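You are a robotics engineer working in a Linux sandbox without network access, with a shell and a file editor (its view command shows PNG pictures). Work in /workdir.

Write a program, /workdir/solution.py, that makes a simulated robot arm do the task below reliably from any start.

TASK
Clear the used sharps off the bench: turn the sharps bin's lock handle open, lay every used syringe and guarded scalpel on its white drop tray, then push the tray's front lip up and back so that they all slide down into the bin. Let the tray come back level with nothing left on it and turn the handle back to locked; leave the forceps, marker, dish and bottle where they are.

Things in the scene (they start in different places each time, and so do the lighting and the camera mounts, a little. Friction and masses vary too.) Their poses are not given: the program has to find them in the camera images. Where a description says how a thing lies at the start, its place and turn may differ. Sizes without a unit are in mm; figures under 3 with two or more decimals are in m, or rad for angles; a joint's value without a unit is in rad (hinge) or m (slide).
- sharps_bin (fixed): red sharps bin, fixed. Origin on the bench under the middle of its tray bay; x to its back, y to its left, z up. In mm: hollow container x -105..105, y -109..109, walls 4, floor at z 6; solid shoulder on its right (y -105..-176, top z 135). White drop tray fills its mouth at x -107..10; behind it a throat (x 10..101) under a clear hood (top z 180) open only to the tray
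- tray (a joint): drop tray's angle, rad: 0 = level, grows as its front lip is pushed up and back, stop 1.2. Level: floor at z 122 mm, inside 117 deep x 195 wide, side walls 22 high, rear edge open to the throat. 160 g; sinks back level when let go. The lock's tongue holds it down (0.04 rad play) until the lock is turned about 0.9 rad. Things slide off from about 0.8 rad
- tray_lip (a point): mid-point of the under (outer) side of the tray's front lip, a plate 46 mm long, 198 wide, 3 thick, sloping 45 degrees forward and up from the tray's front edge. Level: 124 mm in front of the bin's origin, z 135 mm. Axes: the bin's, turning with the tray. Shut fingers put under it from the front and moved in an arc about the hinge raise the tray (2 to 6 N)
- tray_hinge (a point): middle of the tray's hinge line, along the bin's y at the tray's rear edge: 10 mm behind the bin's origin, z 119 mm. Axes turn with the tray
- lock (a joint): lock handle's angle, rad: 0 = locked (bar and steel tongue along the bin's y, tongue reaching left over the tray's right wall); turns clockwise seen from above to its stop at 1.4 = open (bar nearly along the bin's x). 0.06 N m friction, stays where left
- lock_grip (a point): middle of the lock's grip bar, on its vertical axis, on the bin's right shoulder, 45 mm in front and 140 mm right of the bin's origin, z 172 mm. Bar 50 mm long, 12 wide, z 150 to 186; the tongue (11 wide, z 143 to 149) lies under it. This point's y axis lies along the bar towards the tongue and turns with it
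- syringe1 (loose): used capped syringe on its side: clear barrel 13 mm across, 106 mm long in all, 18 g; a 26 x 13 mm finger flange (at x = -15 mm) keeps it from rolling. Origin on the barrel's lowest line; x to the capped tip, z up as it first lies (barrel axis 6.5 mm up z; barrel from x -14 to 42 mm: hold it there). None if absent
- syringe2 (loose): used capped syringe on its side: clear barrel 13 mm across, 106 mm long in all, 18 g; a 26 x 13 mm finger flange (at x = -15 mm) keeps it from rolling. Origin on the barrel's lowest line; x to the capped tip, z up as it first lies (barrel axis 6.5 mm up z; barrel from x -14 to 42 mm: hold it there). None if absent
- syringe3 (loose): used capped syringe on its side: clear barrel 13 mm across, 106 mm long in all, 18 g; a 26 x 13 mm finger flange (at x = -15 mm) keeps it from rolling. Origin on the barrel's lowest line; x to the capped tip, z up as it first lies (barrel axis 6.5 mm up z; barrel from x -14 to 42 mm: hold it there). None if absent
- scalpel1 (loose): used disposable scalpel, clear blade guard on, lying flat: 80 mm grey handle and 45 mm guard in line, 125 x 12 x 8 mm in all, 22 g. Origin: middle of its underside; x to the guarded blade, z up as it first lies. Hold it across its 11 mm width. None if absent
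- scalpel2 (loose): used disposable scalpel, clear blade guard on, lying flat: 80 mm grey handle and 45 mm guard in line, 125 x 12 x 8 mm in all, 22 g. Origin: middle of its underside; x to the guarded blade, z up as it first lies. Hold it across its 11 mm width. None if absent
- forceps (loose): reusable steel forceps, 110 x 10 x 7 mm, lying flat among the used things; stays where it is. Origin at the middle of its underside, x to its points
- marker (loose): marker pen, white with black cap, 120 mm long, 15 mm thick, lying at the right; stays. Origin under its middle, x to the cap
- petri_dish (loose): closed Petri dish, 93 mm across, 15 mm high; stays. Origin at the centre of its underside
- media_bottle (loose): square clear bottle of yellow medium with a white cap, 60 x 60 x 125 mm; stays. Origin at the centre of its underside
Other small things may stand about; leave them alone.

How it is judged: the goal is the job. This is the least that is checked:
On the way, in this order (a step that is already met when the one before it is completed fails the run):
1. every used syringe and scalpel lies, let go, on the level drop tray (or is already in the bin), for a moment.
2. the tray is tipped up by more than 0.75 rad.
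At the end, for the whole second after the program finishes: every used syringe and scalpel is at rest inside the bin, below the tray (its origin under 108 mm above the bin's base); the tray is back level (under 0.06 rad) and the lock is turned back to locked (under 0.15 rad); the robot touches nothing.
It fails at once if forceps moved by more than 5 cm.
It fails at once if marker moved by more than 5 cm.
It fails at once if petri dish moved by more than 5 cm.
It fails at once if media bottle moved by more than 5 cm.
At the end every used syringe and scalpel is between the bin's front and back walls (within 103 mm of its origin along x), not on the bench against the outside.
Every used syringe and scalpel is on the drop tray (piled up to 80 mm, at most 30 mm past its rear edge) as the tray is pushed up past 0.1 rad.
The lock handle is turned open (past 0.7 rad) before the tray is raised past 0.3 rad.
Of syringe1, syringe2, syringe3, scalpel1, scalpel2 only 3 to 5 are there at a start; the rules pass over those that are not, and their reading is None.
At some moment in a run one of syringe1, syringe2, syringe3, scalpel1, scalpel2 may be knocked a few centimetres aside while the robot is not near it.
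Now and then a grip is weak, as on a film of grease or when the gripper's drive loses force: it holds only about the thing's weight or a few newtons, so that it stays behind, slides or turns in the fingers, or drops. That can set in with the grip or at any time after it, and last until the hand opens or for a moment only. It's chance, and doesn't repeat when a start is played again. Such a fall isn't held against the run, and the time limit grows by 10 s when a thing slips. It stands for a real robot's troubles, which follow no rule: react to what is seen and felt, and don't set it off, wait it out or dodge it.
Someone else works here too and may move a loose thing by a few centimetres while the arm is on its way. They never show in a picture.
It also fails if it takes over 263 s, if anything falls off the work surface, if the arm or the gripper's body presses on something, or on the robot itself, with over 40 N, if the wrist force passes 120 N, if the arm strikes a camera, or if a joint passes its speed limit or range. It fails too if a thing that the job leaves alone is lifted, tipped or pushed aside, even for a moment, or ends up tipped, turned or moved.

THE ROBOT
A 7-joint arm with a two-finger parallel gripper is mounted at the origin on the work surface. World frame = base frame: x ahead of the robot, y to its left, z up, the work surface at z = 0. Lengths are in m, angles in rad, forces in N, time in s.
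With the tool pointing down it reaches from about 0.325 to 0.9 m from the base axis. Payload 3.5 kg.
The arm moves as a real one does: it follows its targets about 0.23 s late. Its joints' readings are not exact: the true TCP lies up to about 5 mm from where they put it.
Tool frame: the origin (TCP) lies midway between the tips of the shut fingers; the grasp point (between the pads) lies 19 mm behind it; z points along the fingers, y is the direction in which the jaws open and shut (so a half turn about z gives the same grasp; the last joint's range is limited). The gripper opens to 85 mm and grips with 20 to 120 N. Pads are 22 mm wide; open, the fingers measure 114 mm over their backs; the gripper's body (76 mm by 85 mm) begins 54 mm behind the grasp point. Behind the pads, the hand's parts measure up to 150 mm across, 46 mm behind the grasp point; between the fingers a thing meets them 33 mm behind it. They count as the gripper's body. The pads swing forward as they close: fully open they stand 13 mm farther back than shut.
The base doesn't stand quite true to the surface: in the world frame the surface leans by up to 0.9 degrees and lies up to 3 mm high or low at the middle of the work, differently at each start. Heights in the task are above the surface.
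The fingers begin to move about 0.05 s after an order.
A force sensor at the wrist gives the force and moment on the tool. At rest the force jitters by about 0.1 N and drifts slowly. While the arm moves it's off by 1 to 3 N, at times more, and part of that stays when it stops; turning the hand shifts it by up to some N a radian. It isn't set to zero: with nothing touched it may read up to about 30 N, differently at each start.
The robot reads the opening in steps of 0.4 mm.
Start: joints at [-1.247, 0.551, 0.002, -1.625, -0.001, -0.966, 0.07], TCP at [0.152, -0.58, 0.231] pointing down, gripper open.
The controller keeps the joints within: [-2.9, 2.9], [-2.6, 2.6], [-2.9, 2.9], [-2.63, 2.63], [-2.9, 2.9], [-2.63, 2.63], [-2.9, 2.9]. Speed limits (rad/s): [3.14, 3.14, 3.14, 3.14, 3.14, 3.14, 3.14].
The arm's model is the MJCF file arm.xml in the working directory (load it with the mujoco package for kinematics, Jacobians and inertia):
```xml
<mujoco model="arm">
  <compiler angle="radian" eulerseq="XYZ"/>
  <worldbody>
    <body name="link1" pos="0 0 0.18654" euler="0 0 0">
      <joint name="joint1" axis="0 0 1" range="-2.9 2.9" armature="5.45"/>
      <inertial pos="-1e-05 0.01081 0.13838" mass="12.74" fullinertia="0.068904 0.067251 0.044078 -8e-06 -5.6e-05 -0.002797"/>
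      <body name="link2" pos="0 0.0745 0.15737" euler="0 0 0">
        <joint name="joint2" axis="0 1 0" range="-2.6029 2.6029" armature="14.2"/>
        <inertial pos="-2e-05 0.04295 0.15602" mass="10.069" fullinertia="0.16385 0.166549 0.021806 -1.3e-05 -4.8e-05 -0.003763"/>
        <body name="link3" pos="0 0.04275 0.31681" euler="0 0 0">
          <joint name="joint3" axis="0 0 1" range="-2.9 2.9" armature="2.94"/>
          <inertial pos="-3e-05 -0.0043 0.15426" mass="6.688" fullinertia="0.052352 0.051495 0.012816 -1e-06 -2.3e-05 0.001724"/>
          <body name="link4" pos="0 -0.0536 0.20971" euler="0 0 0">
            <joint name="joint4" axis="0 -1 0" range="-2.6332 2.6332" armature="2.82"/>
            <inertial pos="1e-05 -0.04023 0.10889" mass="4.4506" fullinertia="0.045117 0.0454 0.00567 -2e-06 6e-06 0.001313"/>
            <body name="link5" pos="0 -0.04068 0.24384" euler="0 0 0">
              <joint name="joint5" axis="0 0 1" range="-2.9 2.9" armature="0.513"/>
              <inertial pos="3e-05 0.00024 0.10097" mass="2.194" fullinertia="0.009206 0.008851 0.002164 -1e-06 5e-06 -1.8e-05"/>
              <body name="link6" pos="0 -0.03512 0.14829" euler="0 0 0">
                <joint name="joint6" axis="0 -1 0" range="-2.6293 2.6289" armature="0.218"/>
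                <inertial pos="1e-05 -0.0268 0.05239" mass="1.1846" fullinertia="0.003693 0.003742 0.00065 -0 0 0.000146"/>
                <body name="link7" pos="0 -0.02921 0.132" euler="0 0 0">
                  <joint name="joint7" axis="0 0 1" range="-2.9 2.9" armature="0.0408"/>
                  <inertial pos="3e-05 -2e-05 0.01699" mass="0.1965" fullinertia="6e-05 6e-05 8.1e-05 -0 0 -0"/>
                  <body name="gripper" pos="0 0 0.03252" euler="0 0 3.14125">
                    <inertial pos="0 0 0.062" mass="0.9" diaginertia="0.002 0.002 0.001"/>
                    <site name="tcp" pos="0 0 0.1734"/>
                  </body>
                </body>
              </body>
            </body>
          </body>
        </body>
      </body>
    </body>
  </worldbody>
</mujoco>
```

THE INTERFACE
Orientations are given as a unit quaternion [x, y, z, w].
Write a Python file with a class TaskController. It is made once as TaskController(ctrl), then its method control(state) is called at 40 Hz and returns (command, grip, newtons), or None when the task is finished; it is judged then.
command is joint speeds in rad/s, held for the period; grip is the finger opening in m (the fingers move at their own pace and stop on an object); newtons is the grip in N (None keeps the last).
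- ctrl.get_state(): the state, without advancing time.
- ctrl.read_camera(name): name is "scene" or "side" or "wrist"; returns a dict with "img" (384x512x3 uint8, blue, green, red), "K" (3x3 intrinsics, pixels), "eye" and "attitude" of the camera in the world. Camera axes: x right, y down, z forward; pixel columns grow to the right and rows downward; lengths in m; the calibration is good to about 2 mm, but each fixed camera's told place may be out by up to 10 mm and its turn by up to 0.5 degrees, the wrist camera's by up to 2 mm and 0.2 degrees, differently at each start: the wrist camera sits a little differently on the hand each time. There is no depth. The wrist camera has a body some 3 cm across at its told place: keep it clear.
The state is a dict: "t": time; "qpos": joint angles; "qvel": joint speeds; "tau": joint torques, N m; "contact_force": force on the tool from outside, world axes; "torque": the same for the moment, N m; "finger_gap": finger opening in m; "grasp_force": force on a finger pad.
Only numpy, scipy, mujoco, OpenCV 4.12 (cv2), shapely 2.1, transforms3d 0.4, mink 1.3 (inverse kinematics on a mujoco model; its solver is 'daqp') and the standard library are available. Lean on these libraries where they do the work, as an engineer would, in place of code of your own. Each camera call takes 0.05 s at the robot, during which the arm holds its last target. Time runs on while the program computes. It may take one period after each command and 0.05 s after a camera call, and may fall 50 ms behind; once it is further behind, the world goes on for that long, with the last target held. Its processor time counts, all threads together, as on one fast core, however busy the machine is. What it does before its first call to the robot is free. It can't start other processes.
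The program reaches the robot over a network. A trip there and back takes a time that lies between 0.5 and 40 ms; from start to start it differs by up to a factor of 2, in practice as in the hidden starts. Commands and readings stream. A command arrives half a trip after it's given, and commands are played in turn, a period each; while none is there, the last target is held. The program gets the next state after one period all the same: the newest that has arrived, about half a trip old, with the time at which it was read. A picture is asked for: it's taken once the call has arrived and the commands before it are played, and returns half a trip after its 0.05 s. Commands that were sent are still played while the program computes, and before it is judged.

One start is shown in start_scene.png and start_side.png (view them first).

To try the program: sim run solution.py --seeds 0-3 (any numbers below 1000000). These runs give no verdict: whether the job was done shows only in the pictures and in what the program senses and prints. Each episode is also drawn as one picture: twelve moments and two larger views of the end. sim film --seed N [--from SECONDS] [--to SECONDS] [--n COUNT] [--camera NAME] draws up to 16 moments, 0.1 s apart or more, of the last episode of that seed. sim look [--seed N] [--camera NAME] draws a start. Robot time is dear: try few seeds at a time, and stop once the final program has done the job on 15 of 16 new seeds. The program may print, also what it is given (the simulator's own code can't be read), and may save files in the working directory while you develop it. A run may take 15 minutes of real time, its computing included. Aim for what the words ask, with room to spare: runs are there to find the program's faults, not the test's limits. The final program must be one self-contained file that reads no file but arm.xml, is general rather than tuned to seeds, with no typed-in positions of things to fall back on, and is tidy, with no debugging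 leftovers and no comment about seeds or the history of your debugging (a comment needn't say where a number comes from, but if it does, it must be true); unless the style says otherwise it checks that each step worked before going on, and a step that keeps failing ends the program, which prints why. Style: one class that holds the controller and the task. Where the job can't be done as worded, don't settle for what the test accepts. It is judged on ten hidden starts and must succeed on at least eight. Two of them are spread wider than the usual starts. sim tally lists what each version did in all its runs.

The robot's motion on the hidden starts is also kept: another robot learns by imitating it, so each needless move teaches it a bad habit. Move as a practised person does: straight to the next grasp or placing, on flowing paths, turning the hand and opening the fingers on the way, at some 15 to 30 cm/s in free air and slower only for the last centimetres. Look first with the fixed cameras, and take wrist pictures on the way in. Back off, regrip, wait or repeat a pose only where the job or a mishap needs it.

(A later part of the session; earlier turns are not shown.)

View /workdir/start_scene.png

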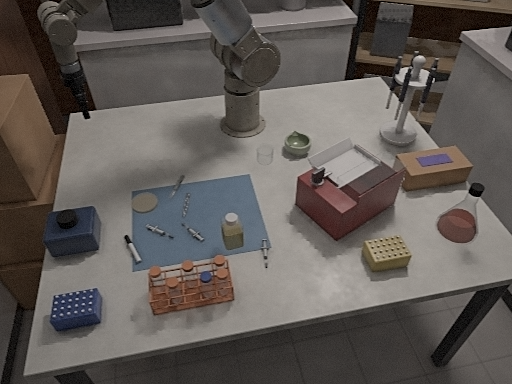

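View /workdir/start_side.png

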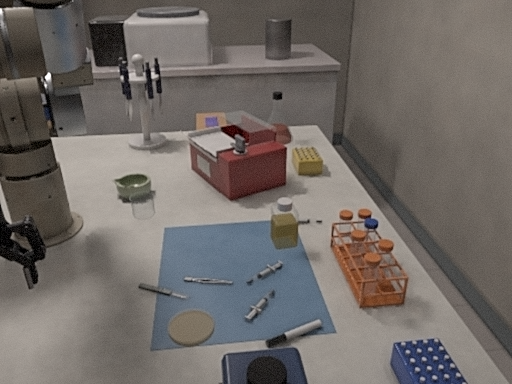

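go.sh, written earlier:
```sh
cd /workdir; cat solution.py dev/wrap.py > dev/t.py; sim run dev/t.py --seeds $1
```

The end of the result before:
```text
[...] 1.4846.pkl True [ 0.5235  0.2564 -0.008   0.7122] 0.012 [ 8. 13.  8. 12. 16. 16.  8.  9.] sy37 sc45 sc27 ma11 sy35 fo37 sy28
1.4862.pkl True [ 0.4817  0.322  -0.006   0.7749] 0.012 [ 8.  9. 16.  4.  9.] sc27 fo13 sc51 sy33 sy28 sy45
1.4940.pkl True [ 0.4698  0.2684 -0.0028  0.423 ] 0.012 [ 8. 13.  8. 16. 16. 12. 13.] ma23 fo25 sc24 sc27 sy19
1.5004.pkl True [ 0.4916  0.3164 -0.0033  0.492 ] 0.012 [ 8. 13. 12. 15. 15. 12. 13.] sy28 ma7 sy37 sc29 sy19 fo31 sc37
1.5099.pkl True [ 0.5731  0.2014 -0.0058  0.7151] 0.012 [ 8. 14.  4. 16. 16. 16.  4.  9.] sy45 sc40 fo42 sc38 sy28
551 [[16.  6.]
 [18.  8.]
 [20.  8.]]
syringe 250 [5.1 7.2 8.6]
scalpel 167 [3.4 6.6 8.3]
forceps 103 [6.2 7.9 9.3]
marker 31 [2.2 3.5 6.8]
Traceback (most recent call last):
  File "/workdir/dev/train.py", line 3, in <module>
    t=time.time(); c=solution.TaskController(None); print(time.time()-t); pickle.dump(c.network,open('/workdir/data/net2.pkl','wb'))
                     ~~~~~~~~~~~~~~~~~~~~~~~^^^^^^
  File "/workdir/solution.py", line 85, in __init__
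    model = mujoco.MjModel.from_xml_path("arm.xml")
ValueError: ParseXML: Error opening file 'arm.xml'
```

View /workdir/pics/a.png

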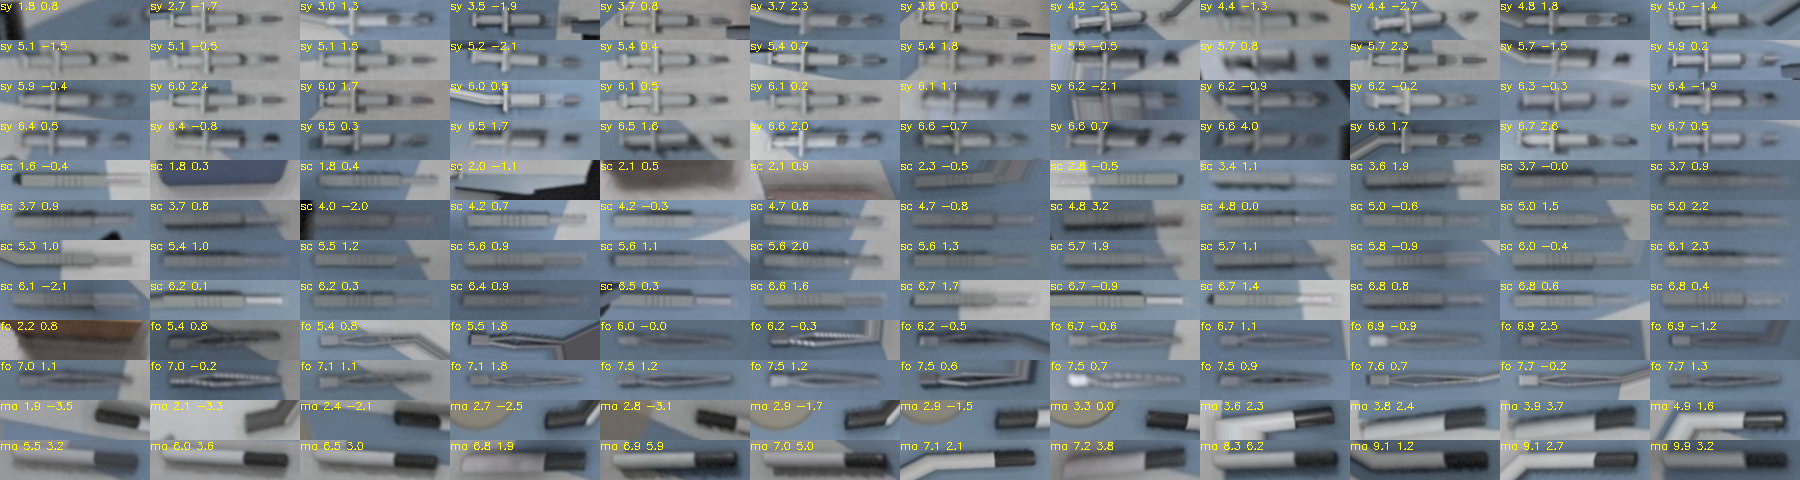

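```bash
cd /workdir; wc -l solution.py; cat solution.py | sed -n 1,520p
```

```bash
cd /workdir; sed -n 521,1100p solution.py; cat dev/go.sh dev/wrap.py dev/train.py
```

```text
1069 solution.py
"""Clears used syringes and scalpels off the bench into a sharps bin with a lockable drop tray.

The fixed cameras find the bin and the tall things. Wrist pictures taken in flight refine the bin and
find the sharps; a small network, trained at start-up on drawings of their outlines, tells them from
the forceps and the marker. The job is one generator that yields once per control period.

A hand pose is [x, y, z, yaw, tilt_x, tilt_y]: fingers down, turned by yaw, then leaned by the rotation
vector (tilt_x, tilt_y, 0). The bin's pose is [x, y, z, yaw].
"""
from collections import deque
from itertools import product
from types import SimpleNamespace

import cv2
import mink
import mujoco
import numpy as np
from numpy.lib.stride_tricks import sliding_window_view
from scipy.optimize import least_squares, minimize
from scipy.spatial.transform import Rotation
from scipy.special import softmax

# Arm and hand
DT = 0.025
START_JOINTS = np.array([-1.247, 0.551, 0.002, -1.625, -0.001, -0.966, 0.07])
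SHOULDER, HAND_LENGTH, MIN_WRIST_REACH = np.array([0, 0, 0.344]), 0.338, 0.30
MAX_WRIST_ANGLE = 2.78
FAST, NEAR, TOUCH, TURN_RATE = 0.29, 0.17, 0.012, 1.5
PICK_OPENING, LOCK_OPENING, PICK_FORCE, LOCK_FORCE = 0.028, 0.040, 30.0, 20.0
CAMERA_PLACE = np.array([0.0779, 0.0157, -0.1416])  # in the tool frame
CAMERA_AXES = Rotation.from_rotvec([-0.2415, -0.2411, 1.5559]).as_matrix()
# The hand at PICK_OPENING as prisms that run back along the tool axis: centre x, y, half size x, y, front z.
HAND = np.array([[0, 0, 0.012, 0.023, 0], [0, 0, 0.016, 0.029, -0.018], [0, 0, 0.020, 0.044, -0.042],
                 [0, 0, 0.020, 0.059, -0.055], [0, 0, 0.020, 0.072, -0.065], [0, 0, 0.038, 0.043, -0.073],
                 [0.05, 0.016, 0.048, 0.02, -0.122], [0, 0, 0.055, 0.055, -0.173]])
LOADED_HAND = np.vstack([HAND, [0, 0, 0.070, 0.013, 0.004]])
UP = np.array([0, 0, 1.0, 0, 0, 0])

# The bin, in its own frame; boxes are (x range, y range, z range).
RED_BOXES = [((-0.105, 0.105), (-0.176, -0.109), (0, 0.135)), ((-0.105, 0.105), (-0.176, 0.109), (0, 0.118)),
             ((0.101, 0.105), (-0.109, 0.109), (0, 0.180))]
TRAY_CORNERS = np.array([*product((-0.107, 0.010), (-0.1, 0.1), (0.122, 0.140)),
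                         (-0.140, -0.1, 0.151), (-0.140, 0.1, 0.151)])
SOLID_BOXES = [RED_BOXES[0], ((-0.105, 0.105), (-0.109, 0.109), (0, 0.118)),
               ((0.010, 0.105), (-0.109, 0.109), (0.150, 0.180)),  # hood
               ((-0.107, 0.010), (-0.101, -0.098), (0.141, 0.141)), ((-0.107, 0.010), (0.098, 0.109), (0.141, 0.141)),
               ((-0.140, -0.137), (-0.099, 0.099), (0.151, 0.151)),  # edge of the lip
               ((-0.070, -0.020), (-0.153, -0.127), (0.160, 0.186))]  # open lock handle
# Where the red ends, as seen from above: from, to, and the direction out of the red.
RED_EDGES = [((-0.104, -0.171, 0.135), (-0.104, -0.114, 0.135), (-1, 0, 0)),
             ((0.1035, -0.171, 0.135), (0.1035, -0.114, 0.135), (1, 0, 0)),
             ((-0.1, -0.1753, 0.135), (0.1, -0.1753, 0.135), (0, -1, 0)),
             ((0.010, -0.08, 0.122), (0.010, 0.08, 0.122), (-1, 0, 0))]
LOCK_AXIS, LOCK_GRIP_Z, LOCK_BAR, LOCK_OPEN = np.array([-0.045, -0.140]), 0.158, 0.012, 1.25
HINGE, LIP = np.array([0.010, 0, 0.119]), np.array([-0.124, 0, 0.135])
LIP_GAP, TRAY_FLOOR, BIN_TOP = 0.030, 0.122, 0.129
LANES = (0.002, 0.035, -0.031, 0.068, -0.064)  # where along the bin's y the sharps are laid

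# Outlines in mm from a thing's middle: x from, x to, half width at each, grey range, opacity.
OUTLINES = {
    "syringe": [(-17, 38, 6.3, 6.3, 0.8, 1.0, 0.25), (-53, -49, 7, 7, 0.9, 1.1, 1), (-49, -21, 4.5, 4.5, 0.9, 1.1, 1),
                (-22, -18, 13, 13, 0.85, 1.1, 1), (-17, 15, 5.3, 5.3, 0.9, 1.1, 1), (15, 21, 5.5, 5.5, 0.35, 0.6, 1),
                (38, 54, 5, 3, 0.35, 0.65, 1)],
    "scalpel": [(18, 62, 6, 6, 0.7, 1.1, 0.25), (-62, 19, 5.5, 5.5, 0.74, 0.84, 1), (21, 57, 3, 3, 0.65, 1.5, 1),
                *[(x, x + 1, 5, 5, 0.6, 0.78, 1) for x in range(-28, 0, 6)]],
    "forceps": [(-55, -37, 5, 5, 0.55, 1.3, 1), (-37, -9, 2.5, 6.5, 0.6, 1.1, 1), (-9, 55, 6.5, 2.5, 0.6, 1.1, 1),
                (-30, -9, 0, 3.3, 0.3, 0.6, 1), (-9, 38, 3.3, 0, 0.3, 0.6, 1)],
    "marker": [(-61, 19, 7, 7, 0.9, 1.15, 1), (19, 61, 7.5, 7.5, 0.15, 0.45, 1)],
}
KINDS = list(OUTLINES)
# Per kind of sharp: half length, width, and the places along it to hold it by, best first.
SHARPS = {"syringe": (0.053, 0.013, (0.002, 0.012, 0.022)), "scalpel": (0.0625, 0.011, (-0.005, 0.006, -0.017, -0.030))}
PATCH_W, PATCH_H = 140, 36  # the network's window, mm
SCAN_CELL, SCAN_SIZE, SCAN_ANGLES = 0.003, 256, np.arange(20) * np.pi / 20
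SEEN, CERTAIN = 1.5, 4.0  # log odds
MAP_CORNER, MAP_CELL, MAP_SIZE = np.array([0.1, -0.7, 0]), 0.005, (180, 280)
TALL, LOW = 0.125, 0.015
MAX_TRIES = 4


class TaskController:
    def __init__(self, ctrl):
        cv2.setNumThreads(1)
        self.ctrl = ctrl
        model = mujoco.MjModel.from_xml_path("arm.xml")
        self.target, self.measured = mink.Configuration(model), mink.Configuration(model)
        self.tool_task = mink.FrameTask("tcp", "site", position_cost=1.0, orientation_cost=0.5)
        self.posture_task = mink.PostureTask(model, cost=[1e-3, 1e-3, 0.01, 1e-3, 0.01, 1e-3, 1e-3], gain=0.05)
        self.posture_task.set_target(START_JOINTS)
        self.limits = [mink.ConfigurationLimit(model, min_distance_from_limits=0.04),
                       mink.VelocityLimit(model, {f"joint{i}": 2.2 for i in range(1, 8)})]
        self.plan = deque()  # hand poses still to come, one per period
        self.recent = deque(maxlen=10)  # their running mean is what the arm follows
        self.opening, self.newtons = 0.085, LOCK_FORCE
        self.state = None

        self.network = self.train_network()
        self.bar_spectra = [self.bar_spectrum(angle) for angle in SCAN_ANGLES]
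        self.white = {}
        self.bin = self.bin_points = self.tall_zone = self.coloured = None
        self.things = []  # long thin things seen on the bench or astray on the bin
        self.laid = []  # sharps on the tray
        self.lost_at = []  # places where a sharp went missing
        self.touches = []  # points of the bench felt by the fingertips
        self.steps = self.job()

    def control(self, state):
        self.state = state
        self.measured.update(state["qpos"])
        try:
            next(self.steps)
        except StopIteration:
            return None
        except RuntimeError as reason:
            print(f"Stopped at {state['t']:.1f} s: {reason}")
            return None
        return self.joint_speeds(), self.opening, self.newtons

    # ------------------------------------------------------------------ the job

    def job(self):
        self.take_over_arm()
        self.survey_with_fixed_cameras()
        yield from self.open_lock()
        yield from self.load_tray()
        yield from self.empty_tray()
        yield from self.turn_lock(LOCK_OPEN, 0.0)
        self.move([self.goal() + 0.07 * UP], NEAR)
        yield from self.settle(0.01)
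        print(f"Done: {len(self.laid)} sharps tipped into the bin, tray level and locked.")

    def open_lock(self):
        """Flies over the bench to the lock, mapping the sharps on the way, and turns it open."""
        start, above = self.goal(), self.lock_pose(0.0, -LOCK_OPEN, 0.235)
        bend = np.r_[above[0], start[1] + 0.14, 0.31, start[3:]]
        self.move(self.curve(start, (start + bend) / 2 + 0.04 * UP, bend, above + 0.1 * UP, above))
        views = []
        for share in (0.72, 0.56, 0.40, 0.24, 0.10) * np.array(len(self.plan)):
            while len(self.plan) > share:
                yield
            views.append(self.picture("wrist"))
            yield from self.update_bench(views[-1])
        self.opening = LOCK_OPENING
        for _ in range(MAX_TRIES):
            yield from self.follow()
            views.append(self.picture("wrist"))
            if self.refine_bin(views[-2:]):
                break
            yield from self.settle()
        else:
            raise RuntimeError("the wrist camera can't make out the bin's lock")
        self.move([self.lock_pose(0.0, -LOCK_OPEN, 0.205)], NEAR)
        yield
        yield from self.update_bench(views[-1])
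        yield from self.turn_lock(0.0, LOCK_OPEN)
        self.move([self.goal() + 0.06 * UP], NEAR)
        yield from self.follow()
        views.append(self.picture("wrist"))
        self.refine_bin(views[-3:])

    def turn_lock(self, start, end):
        """From above the handle: grips it, turns it, and lets go. Pads that lie flat on the bar show its angle."""
        grip = self.lock_pose(start, start - end, LOCK_GRIP_Z)
        self.opening, self.newtons = LOCK_OPENING, LOCK_FORCE
        self.move([grip], 0.11)
        if (yield from self.follow_until_contact(15.0)):
            raise RuntimeError("the fingers struck something on the way down to the lock handle")
        for _ in range(MAX_TRIES):
            yield from self.shut_fingers()
            self.move([np.r_[grip[:3], grip[3] + start - end, 0, 0]])
            yield from self.settle()
            turned = abs(self.state["finger_gap"] - LOCK_BAR) < 0.0015
            yield from self.open_fingers(PICK_OPENING)
            if turned:
                return
        raise RuntimeError("the lock handle doesn't turn with the hand")

    def load_tray(self):
        """Lays sharps on the tray until none is left on the bench and all that were seen are accounted for."""
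        expected = max(3, sum(thing.evidence > 2 * CERTAIN for thing in self.sharps()))
        looks, counted = None, False
        for _ in range(40):
            expected = max(expected, len(self.laid))
            if self.sharps():
                # Scalpels go last: being longer, they lie nearer to the tray's open edge.
                item = min(self.sharps(), key=lambda t: (t.tries, SHARPS[t.kind][0], np.linalg.norm(t.place - self.bin[:3])))
                yield from self.transfer(item)
                looks, counted = None, False
            elif len(self.laid) == expected and not counted:
                yield from self.count_tray()
                counted = True
            elif len(self.laid) == expected:
                return
            elif looks == []:
                print("A sharp seen earlier can't be found; going on with those on the tray.")
                return
            else:
                looks = looks or self.search_places()
                yield from self.look_at(looks.pop(0))
        raise RuntimeError("sharps keep turning up outside the tray")

    def count_tray(self):
        """On the way to the lip, counts the sharps on the tray; if some don't show, looks below the lip."""
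        self.move(self.route(self.backed_off(self.lip_pose(0, LIP_GAP), 0.045), HAND[:2]))
        while self.in_bin(self.tcp())[0] > -0.115 and self.is_moving():
            yield
        view = self.picture("wrist")
        count = yield from self.update_bin_top(view)
        if count < len(self.laid):
            yield from self.look_at(self.in_world([-0.2, -0.03, 0]))

    def leave_tray(self):
        """Follows the plan until the fingers are clear of what lies on the tray."""
        while self.plan and self.is_on_tray(self.tcp()) and self.in_bin(self.tcp())[2] < TRAY_FLOOR + 0.03:
            yield

    def search_places(self):
        """Where sharps went missing, the ring round the last such place, then the bin and the rest of the bench."""
        last = self.lost_at[-1] if self.lost_at else self.in_world([-0.1, -0.35, 0])
        ring = [last + step for step in ([0.12, 0, 0], [0, -0.15, 0], [-0.12, 0, 0], [0, 0.15, 0])]
        around_bin = self.in_world([[-0.05, -0.25, 0], [-0.2, -0.1, 0], [-0.05, 0, 0], [-0.2, 0.15, 0]])
        return [*self.lost_at[:-4:-1], *ring, *around_bin]

    def look_at(self, place):
        """Brings the wrist camera over a place and looks for sharps on the bench and on top of the bin."""
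        bearing = np.arctan2(place[1], place[0])
        reach = np.clip(np.hypot(*place[:2]), 0.38, 0.75)
        pose = np.r_[reach * np.cos(bearing), reach * np.sin(bearing), 0.25, self.goal()[3], 0, 0]
        pose[3] = self.nearest_yaw(pose, period=2 * np.pi) if abs(self.wrist_angle(pose)) < 2 else bearing
        self.move(self.route(pose, HAND))
        yield from self.leave_tray()
        self.opening = PICK_OPENING
        yield from self.settle(0.02)
        view = self.picture("wrist")
        yield from self.update_bench(view)
        yield from self.update_bin_top(view)

    def transfer(self, item):
        """One try at taking a sharp to the tray."""
        item.tries += 1
        if item.tries > MAX_TRIES:
            raise RuntimeError(f"the {item.kind} at {item.place[:2].round(3)} can't be picked up")
        grasp = yield from self.approach(item)
        if grasp is None or not (yield from self.pick(item, grasp)):
            return
        self.things.remove(item)
        if not (yield from self.carry_and_lay(item, grasp)):
            print(f"The {item.kind} slipped out of the fingers; looking for it.")
            self.lost_at.append(self.tcp())
            self.halt()
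            self.opening = PICK_OPENING
            yield from self.look_at(self.lost_at[-1])

    def approach(self, item):
        """Flies to just above a sharp, correcting the course from wrist pictures. None if it isn't there."""
        grasp = self.choose_grasp(item)
        yield
        self.move(self.route(self.backed_off(grasp.pose, 0.13), HAND))
        self.move([self.backed_off(grasp.pose, 0.05)], NEAR)
        yield from self.leave_tray()
        self.opening, self.newtons = PICK_OPENING, PICK_FORCE
        distances = deque([0.30, 0.22, 0.145])
        for _ in range(3 + MAX_TRIES):
            due = distances.popleft() if distances else 0.145
            if distances and np.linalg.norm(self.tcp() - grasp.pose[:3]) < due - 0.03:
                continue
            while np.linalg.norm(self.tcp() - grasp.pose[:3]) > due and self.is_moving():
                yield
            view = self.picture("wrist")
            yield from (self.update_bin_top if item.on_bin else self.update_bench)(view)
            if item not in self.sharps():
                moved = [t for t in self.sharps() if t.last_view is view and t.kind == item.kind]
                self.halt()
                self.move([self.backed_off(self.goal(), 0.0 if moved else 0.03)], NEAR)
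                return None
            before, grasp = grasp, self.choose_grasp(item, grasp)
            self.steer(grasp.pose - before.pose)
            if distances:
                continue
            if item.last_view is view and np.linalg.norm(grasp.pose[:3] - before.pose[:3]) < 0.015:
                return grasp
            self.plan.clear()
            self.move([self.backed_off(grasp.pose, 0.12)], NEAR)
            yield from self.settle(0.01)
        return None

    def pick(self, item, grasp):
        """Lowers the fingertips until they feel the surface, and closes them just above it."""
        if grasp.clearance < -0.004:
            raise RuntimeError(f"there is no room for the hand round the {item.kind} at {item.place[:2].round(3)}")
        width = SHARPS[item.kind][1]
        doubt = 0.006 if self.touches and not item.on_bin else 0.009
        for height, speed in ((0.035, NEAR), (doubt + 0.012, 0.09), (doubt, 0.035)):
            self.move([self.backed_off(grasp.pose, height)], speed)
        self.move([self.backed_off(grasp.pose, doubt) - (doubt + 0.014) * UP], TOUCH)
        touched = yield from self.follow_until_contact(7.0)
        height = self.tcp()[2] - grasp.pose[2]
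        if touched and height < 0.016:
            sink = abs(np.sin(grasp.roll)) * (PICK_OPENING - width) / 2
            self.halt(np.r_[self.tcp()[:2], self.tcp()[2] + 0.0022, grasp.pose[3:]])
            yield from self.wait(0.1)
            self.move([self.goal() - sink * UP], 0.02)
            yield from self.shut_fingers()
            if abs(self.state["finger_gap"] - width) < 0.0045:
                if not item.on_bin:
                    self.touches.append(np.r_[grasp.pose[:2], self.bench_height(item.place) + height])
                return True
            yield from self.open_fingers(max(PICK_OPENING, self.state["finger_gap"] + 0.008))
        print(f"Missed the {item.kind}; looking again.")
        self.halt()
        self.move([self.backed_off(self.goal(), 0.12)], NEAR)
        yield from self.settle(0.01)
        return False

    def carry_and_lay(self, item, grasp):
        """Brings a sharp in over the lip and lays it lengthwise in a free lane. False if it is lost on the way."""
        half_length, width, _ = SHARPS[item.kind]
        lane = max(LANES, key=lambda y: min([0.028] + [abs(y - t.lane) for t in self.laid]))
        options = []
        for half_turns in (0, 1, -1):
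            yaw = self.bin[3] + half_turns * np.pi
            x = -0.111 + half_length + grasp.along * np.cos(half_turns * np.pi)
            z = TRAY_FLOOR + 0.0065 + 0.011 * abs(np.sin(grasp.pitch))
            pose = np.r_[self.in_world([x, lane, z]), yaw, self.tilt(yaw, grasp.pitch, 0)]
            leans_on_hood = self.axes(pose)[:2, 2] @ [np.cos(self.bin[3]), np.sin(self.bin[3])] < -0.1
            options.append((abs(half_turns) + 2 * leans_on_hood + 4 * (abs(self.wrist_angle(pose)) > MAX_WRIST_ANGLE),
                            abs(yaw - grasp.pose[3]), pose))
        down = min(options, key=lambda option: option[:2])[2]
        to_front = -np.r_[np.cos(self.bin[3]), np.sin(self.bin[3]), 0, 0, 0, 0]
        entry = down + 0.024 * to_front + 0.040 * UP
        self.move([self.backed_off(self.goal(), 0.025)], NEAR)
        self.move(self.route(entry, LOADED_HAND, arrive_from=to_front + 0.4 * UP))
        self.move([down + 0.005 * to_front + 0.012 * UP], 0.12)
        self.move([down], 0.05)
        held = lambda: self.state["finger_gap"] > 0.005
        while len(self.plan) > 8 and held():
            yield
        if held() and (yield from self.follow_until_contact(8.0, use_pads=False, abort=lambda: not held())):
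            self.halt()
        if not held():
            return False
        yield from self.open_fingers(width + 0.009)
        self.laid.append(SimpleNamespace(lane=lane))
        self.move([self.backed_off(self.goal(), 0.03)], NEAR)
        return True

    def empty_tray(self):
        """Tips the tray with the shut fingers under its lip and lowers it again; ends above the lock handle."""
        for top in (1.08, 1.13, 1.13):
            arc = np.array([self.lip_pose(angle) for angle in np.linspace(0, top, 24)])
            ready = self.lip_pose(0, LIP_GAP)
            self.opening = 0.0
            self.move(self.route(self.backed_off(ready, 0.045), HAND[:2]))
            self.move([ready], 0.12)
            self.move(arc[:1], 0.08)
            self.move(arc[1:14], 0.13)
            self.move(arc[14:], 0.07)
            if (yield from self.follow_until_contact(30.0, use_pads=False)):
                raise RuntimeError("the tray doesn't give way")
            yield from self.wait(0.6)
            self.move(arc[:1:-1], NEAR)
            clear = self.lip_pose(0.05, LIP_GAP)
            self.move([clear], 0.12)
            above = self.lock_pose(LOCK_OPEN, LOCK_OPEN, 0.205, near=clear[3])
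            self.move(self.curve(clear, self.backed_off(clear, 0.12), above + 0.09 * UP, above))
            while len(self.plan) > 30:
                yield
            self.opening = LOCK_OPENING
            while len(self.plan) > 4:
                yield
            view = self.picture("wrist")
            found = yield from self.detect(view, self.bin[2] + BIN_TOP, self.visible(view, on_bin=True))
            if not any(t.kind in SHARPS and t.score > CERTAIN and self.is_on_tray(t.place) for t in found):
                return
            print("Something is still on the tray; tipping it again.")
        raise RuntimeError("a sharp stays on the tray")

    # ------------------------------------------------------------------ where to put the hand

    def lock_pose(self, angle, turn, z, near=None):
        """Jaws across the handle at a lock angle, leaving the last joint room to change the hand's yaw by turn."""
        pose = np.r_[self.in_world([*LOCK_AXIS, z]), self.bin[3] - np.pi / 2 - angle, 0, 0]
        pose[3] = self.nearest_yaw(pose, turn, near)
        return pose

    def lip_pose(self, angle, gap=0.0):
        """The fingertips' leading edge on the lip at a tray angle, pointing as far under it as the elbow allows."""
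        edge = self.in_world(HINGE + Rotation.from_rotvec([0, angle, 0]).apply(LIP - HINGE) - [gap, 0, 0])
        for lean in np.arange(0.45, 0.1, -0.005):
            pose = np.r_[edge, self.bin[3], self.tilt(self.arm_heading(edge), -lean, 0)]
            axes = self.axes(pose)
            pose[:3] -= 0.011 * axes[:, 0]
            if np.linalg.norm(pose[:3] - HAND_LENGTH * axes[:, 2] - SHOULDER) > MIN_WRIST_REACH:
                break
        return pose

    def choose_grasp(self, item, before=None):
        """The plainest grasp that keeps the hand off everything else; on the way in, the hand's side is kept."""
        surface = self.bin[2] + 0.135 if item.on_bin else self.bench_height(item.place)
        tall, low = self.obstacles(item.place, 0.17, but=item)
        direction = np.array([np.cos(item.yaw), np.sin(item.yaw), 0])
        yaws = item.yaw + np.pi * np.arange(-3, 4)
        if before is None:
            yaws = [y for y in yaws if abs(self.wrist_angle(np.r_[item.place, y])) < MAX_WRIST_ANGLE - 0.15]
            effort = lambda yaw: 0.25 * (abs(yaw - self.goal()[3]) + abs(yaw - self.bin[3]))
        else:
            yaws = [yaws[np.abs(yaws - before.pose[3]).argmin()]]
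            effort = lambda yaw: 0.0
        leans = [(0, 0), *((s * a, 0) for a in (0.2, 0.4, 0.55) for s in (1, -1)),
                 *((0, s * a) for a in (0.15, 0.3, 0.45, 0.6) for s in (1, -1)), *product((0.3, -0.3), repeat=2)]
        holds = SHARPS[item.kind][2]
        options = []
        for yaw, hold, (pitch, roll) in product(yaws, holds, leans):
            cost = effort(yaw) + 50 * abs(hold - holds[0]) + 3 * abs(pitch) + 6 * abs(roll)
            if before is not None and (hold, pitch, roll) == (before.hold, before.pitch, before.roll):
                cost -= 0.6
            options.append((cost, yaw, hold, pitch, roll))
        best = None
        for cost, yaw, hold, pitch, roll in sorted(options):
            if best is not None and cost >= best.cost:
                break
            lift = 0.011 * abs(np.sin(pitch)) + (PICK_OPENING / 2 + 0.007) * abs(np.sin(roll))
            pose = np.r_[(item.place + hold * direction)[:2], surface + lift, yaw, self.tilt(yaw, pitch, roll)]
            clearance = self.clearance(pose, HAND, tall)
            cost += 500 * max(0, 0.010 - clearance) + 250 * np.clip(0.004 - self.clearance(pose, HAND, low), 0, 0.01)
            if best is None or cost < best.cost:
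                best = SimpleNamespace(pose=pose, cost=cost, clearance=clearance, hold=hold, pitch=pitch, roll=roll,
                                       along=hold * np.cos(yaw - item.yaw))
        return best

    def route(self, end, shape, arrive_from=None):
        """The lowest smooth arc from the end of the plan to a pose that keeps a shape clear of the tall things."""
        start = self.goal()
        leave = self.backed_off(start, 1.0) - start
        arrive = self.backed_off(end, 1.0) - end if arrive_from is None else arrive_from
        span = np.linalg.norm(end[:2] - start[:2])
        if span < 0.005:
            return [end]
        points = self.obstacles((start[:3] + end[:3]) / 2, span / 2 + 0.15)[0]
        wanted = min(0.02, *(self.clearance(pose, shape, points) - 0.002 for pose in (start, end)))
        rise, reach = max(end[2] - start[2], 0), min(0.3 * span, 0.1)
        for extra in (0, 0.03, 0.06, 0.1, 0.15, 0.2):
            path = self.curve(start, start + (0.8 * rise + 0.3 * reach + extra) * leave,
                              end + (reach + max(start[2] - end[2], 0) / 2) * arrive + extra * UP, end)
            if all(self.clearance(pose, shape, points) > wanted for pose in path[2:-1:2]):
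                break
        return path

    def obstacles(self, centre, radius, but=None):
        """Points of the tall things and of the low things near a place."""
        tall_cells = self.coloured & self.tall_zone
        rim = self.map_points(tall_cells - cv2.erode(tall_cells, None))
        tall = np.vstack([self.bin_points, self.map_points(tall_cells)[::7] + [0, 0, TALL],
                          *(rim[::2] + [0, 0, z] for z in (0.03, 0.06, 0.09, TALL))])
        low = [self.map_points(self.coloured - tall_cells) + [0, 0, LOW]]
        for thing in self.things:
            if thing is not but and thing.evidence > CERTAIN:
                outline = self.grid(np.linspace(-0.058, 0.058, 16), (-0.007, 0.007), [0.008])
                low.append(self.transform(np.r_[thing.place, thing.yaw], outline))
        return [p[np.linalg.norm(p[:, :2] - centre[:2], axis=1) < radius] for p in (tall, np.vstack(low))]

    def clearance(self, pose, shape, points):
        """How far a shape held at a pose stays from the nearest point; negative if the point is inside."""
        local = (points - pose[:3]) @ self.axes(pose)
        x, y, z = local[(np.abs(local[:, :2]) < 0.13).all(axis=1) & (local[:, 2] < 0.04)].T[:, :, None]
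        outside = np.maximum(np.maximum(np.abs(x - shape[:, 0]) - shape[:, 2], np.abs(y - shape[:, 1]) - shape[:, 3]),
                             z - shape[:, 4])
        return outside.min(initial=0.03)

    def bench_height(self, place):
        """The bench's height, from the plane that fits the touches so far and leans the least."""
        touches = np.reshape(self.touches, (-1, 3))
        rows = np.c_[np.ones(len(touches)), touches[:, :2] - place[:2]]
        return np.linalg.solve(rows.T @ rows + np.diag([0.02, 0.006, 0.006]), rows.T @ touches[:, 2])[0]

    def nearest_yaw(self, pose, turn=0.0, near=None, period=np.pi):
        """The equivalent yaw nearest to the hand's that the last joint can take and then turn on from."""
        near = self.goal()[3] if near is None else near
        overrun = lambda yaw: max(0, *(abs(self.wrist_angle(np.r_[pose[:3], y])) - MAX_WRIST_ANGLE - 0.2
                                       for y in (yaw, yaw + turn)))
        return min(pose[3] + period * np.arange(-2, 3), key=lambda yaw: 100 * overrun(yaw) + abs(yaw - near))

    def wrist_angle(self, pose):
        """Roughly the last joint's angle for a pose."""
        return self.arm_heading(pose) - pose[3]

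    @staticmethod
    def arm_heading(place):
        """The direction of the arm's plane, which passes 41 mm beside the base axis."""
        return np.arctan2(place[1], place[0]) + 0.041 / np.hypot(place[0], place[1])

    # ------------------------------------------------------------------ motion

    def take_over_arm(self):
        at_start = np.abs(self.state["qpos"] - START_JOINTS).max() < 0.02
        self.target.update(START_JOINTS if at_start else self.state["qpos"])
        axes = self.target.data.site_xmat[0]
        self.halt(np.r_[self.target.data.site_xpos[0], np.arctan2(axes[3], axes[0]), 0, 0])

    def joint_speeds(self):
        self.recent.append(self.plan.popleft() if self.plan else self.recent[-1])
        pose = np.mean(self.recent, axis=0)
        rotation = mink.SO3.from_matrix(self.axes(pose))
        self.tool_task.set_target(mink.SE3.from_rotation_and_translation(rotation, pose[:3]))
        speeds = mink.solve_ik(self.target, [self.tool_task, self.posture_task], DT, "daqp", limits=self.limits)
        self.target.integrate_inplace(speeds, DT)
        return speeds

    def tcp(self):
        return self.measured.data.site_xpos[0].copy()

    def goal(self):
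        """The pose at the end of the plan."""
        return (self.plan or self.recent)[-1].copy()

    def move(self, path, speed=FAST):
        """Appends a path to the plan."""
        path = np.vstack([self.goal(), path])
        steps = np.diff(path, axis=0)
        times = np.r_[0, np.cumsum(np.maximum(np.linalg.norm(steps[:, :3], axis=1) / speed,
```

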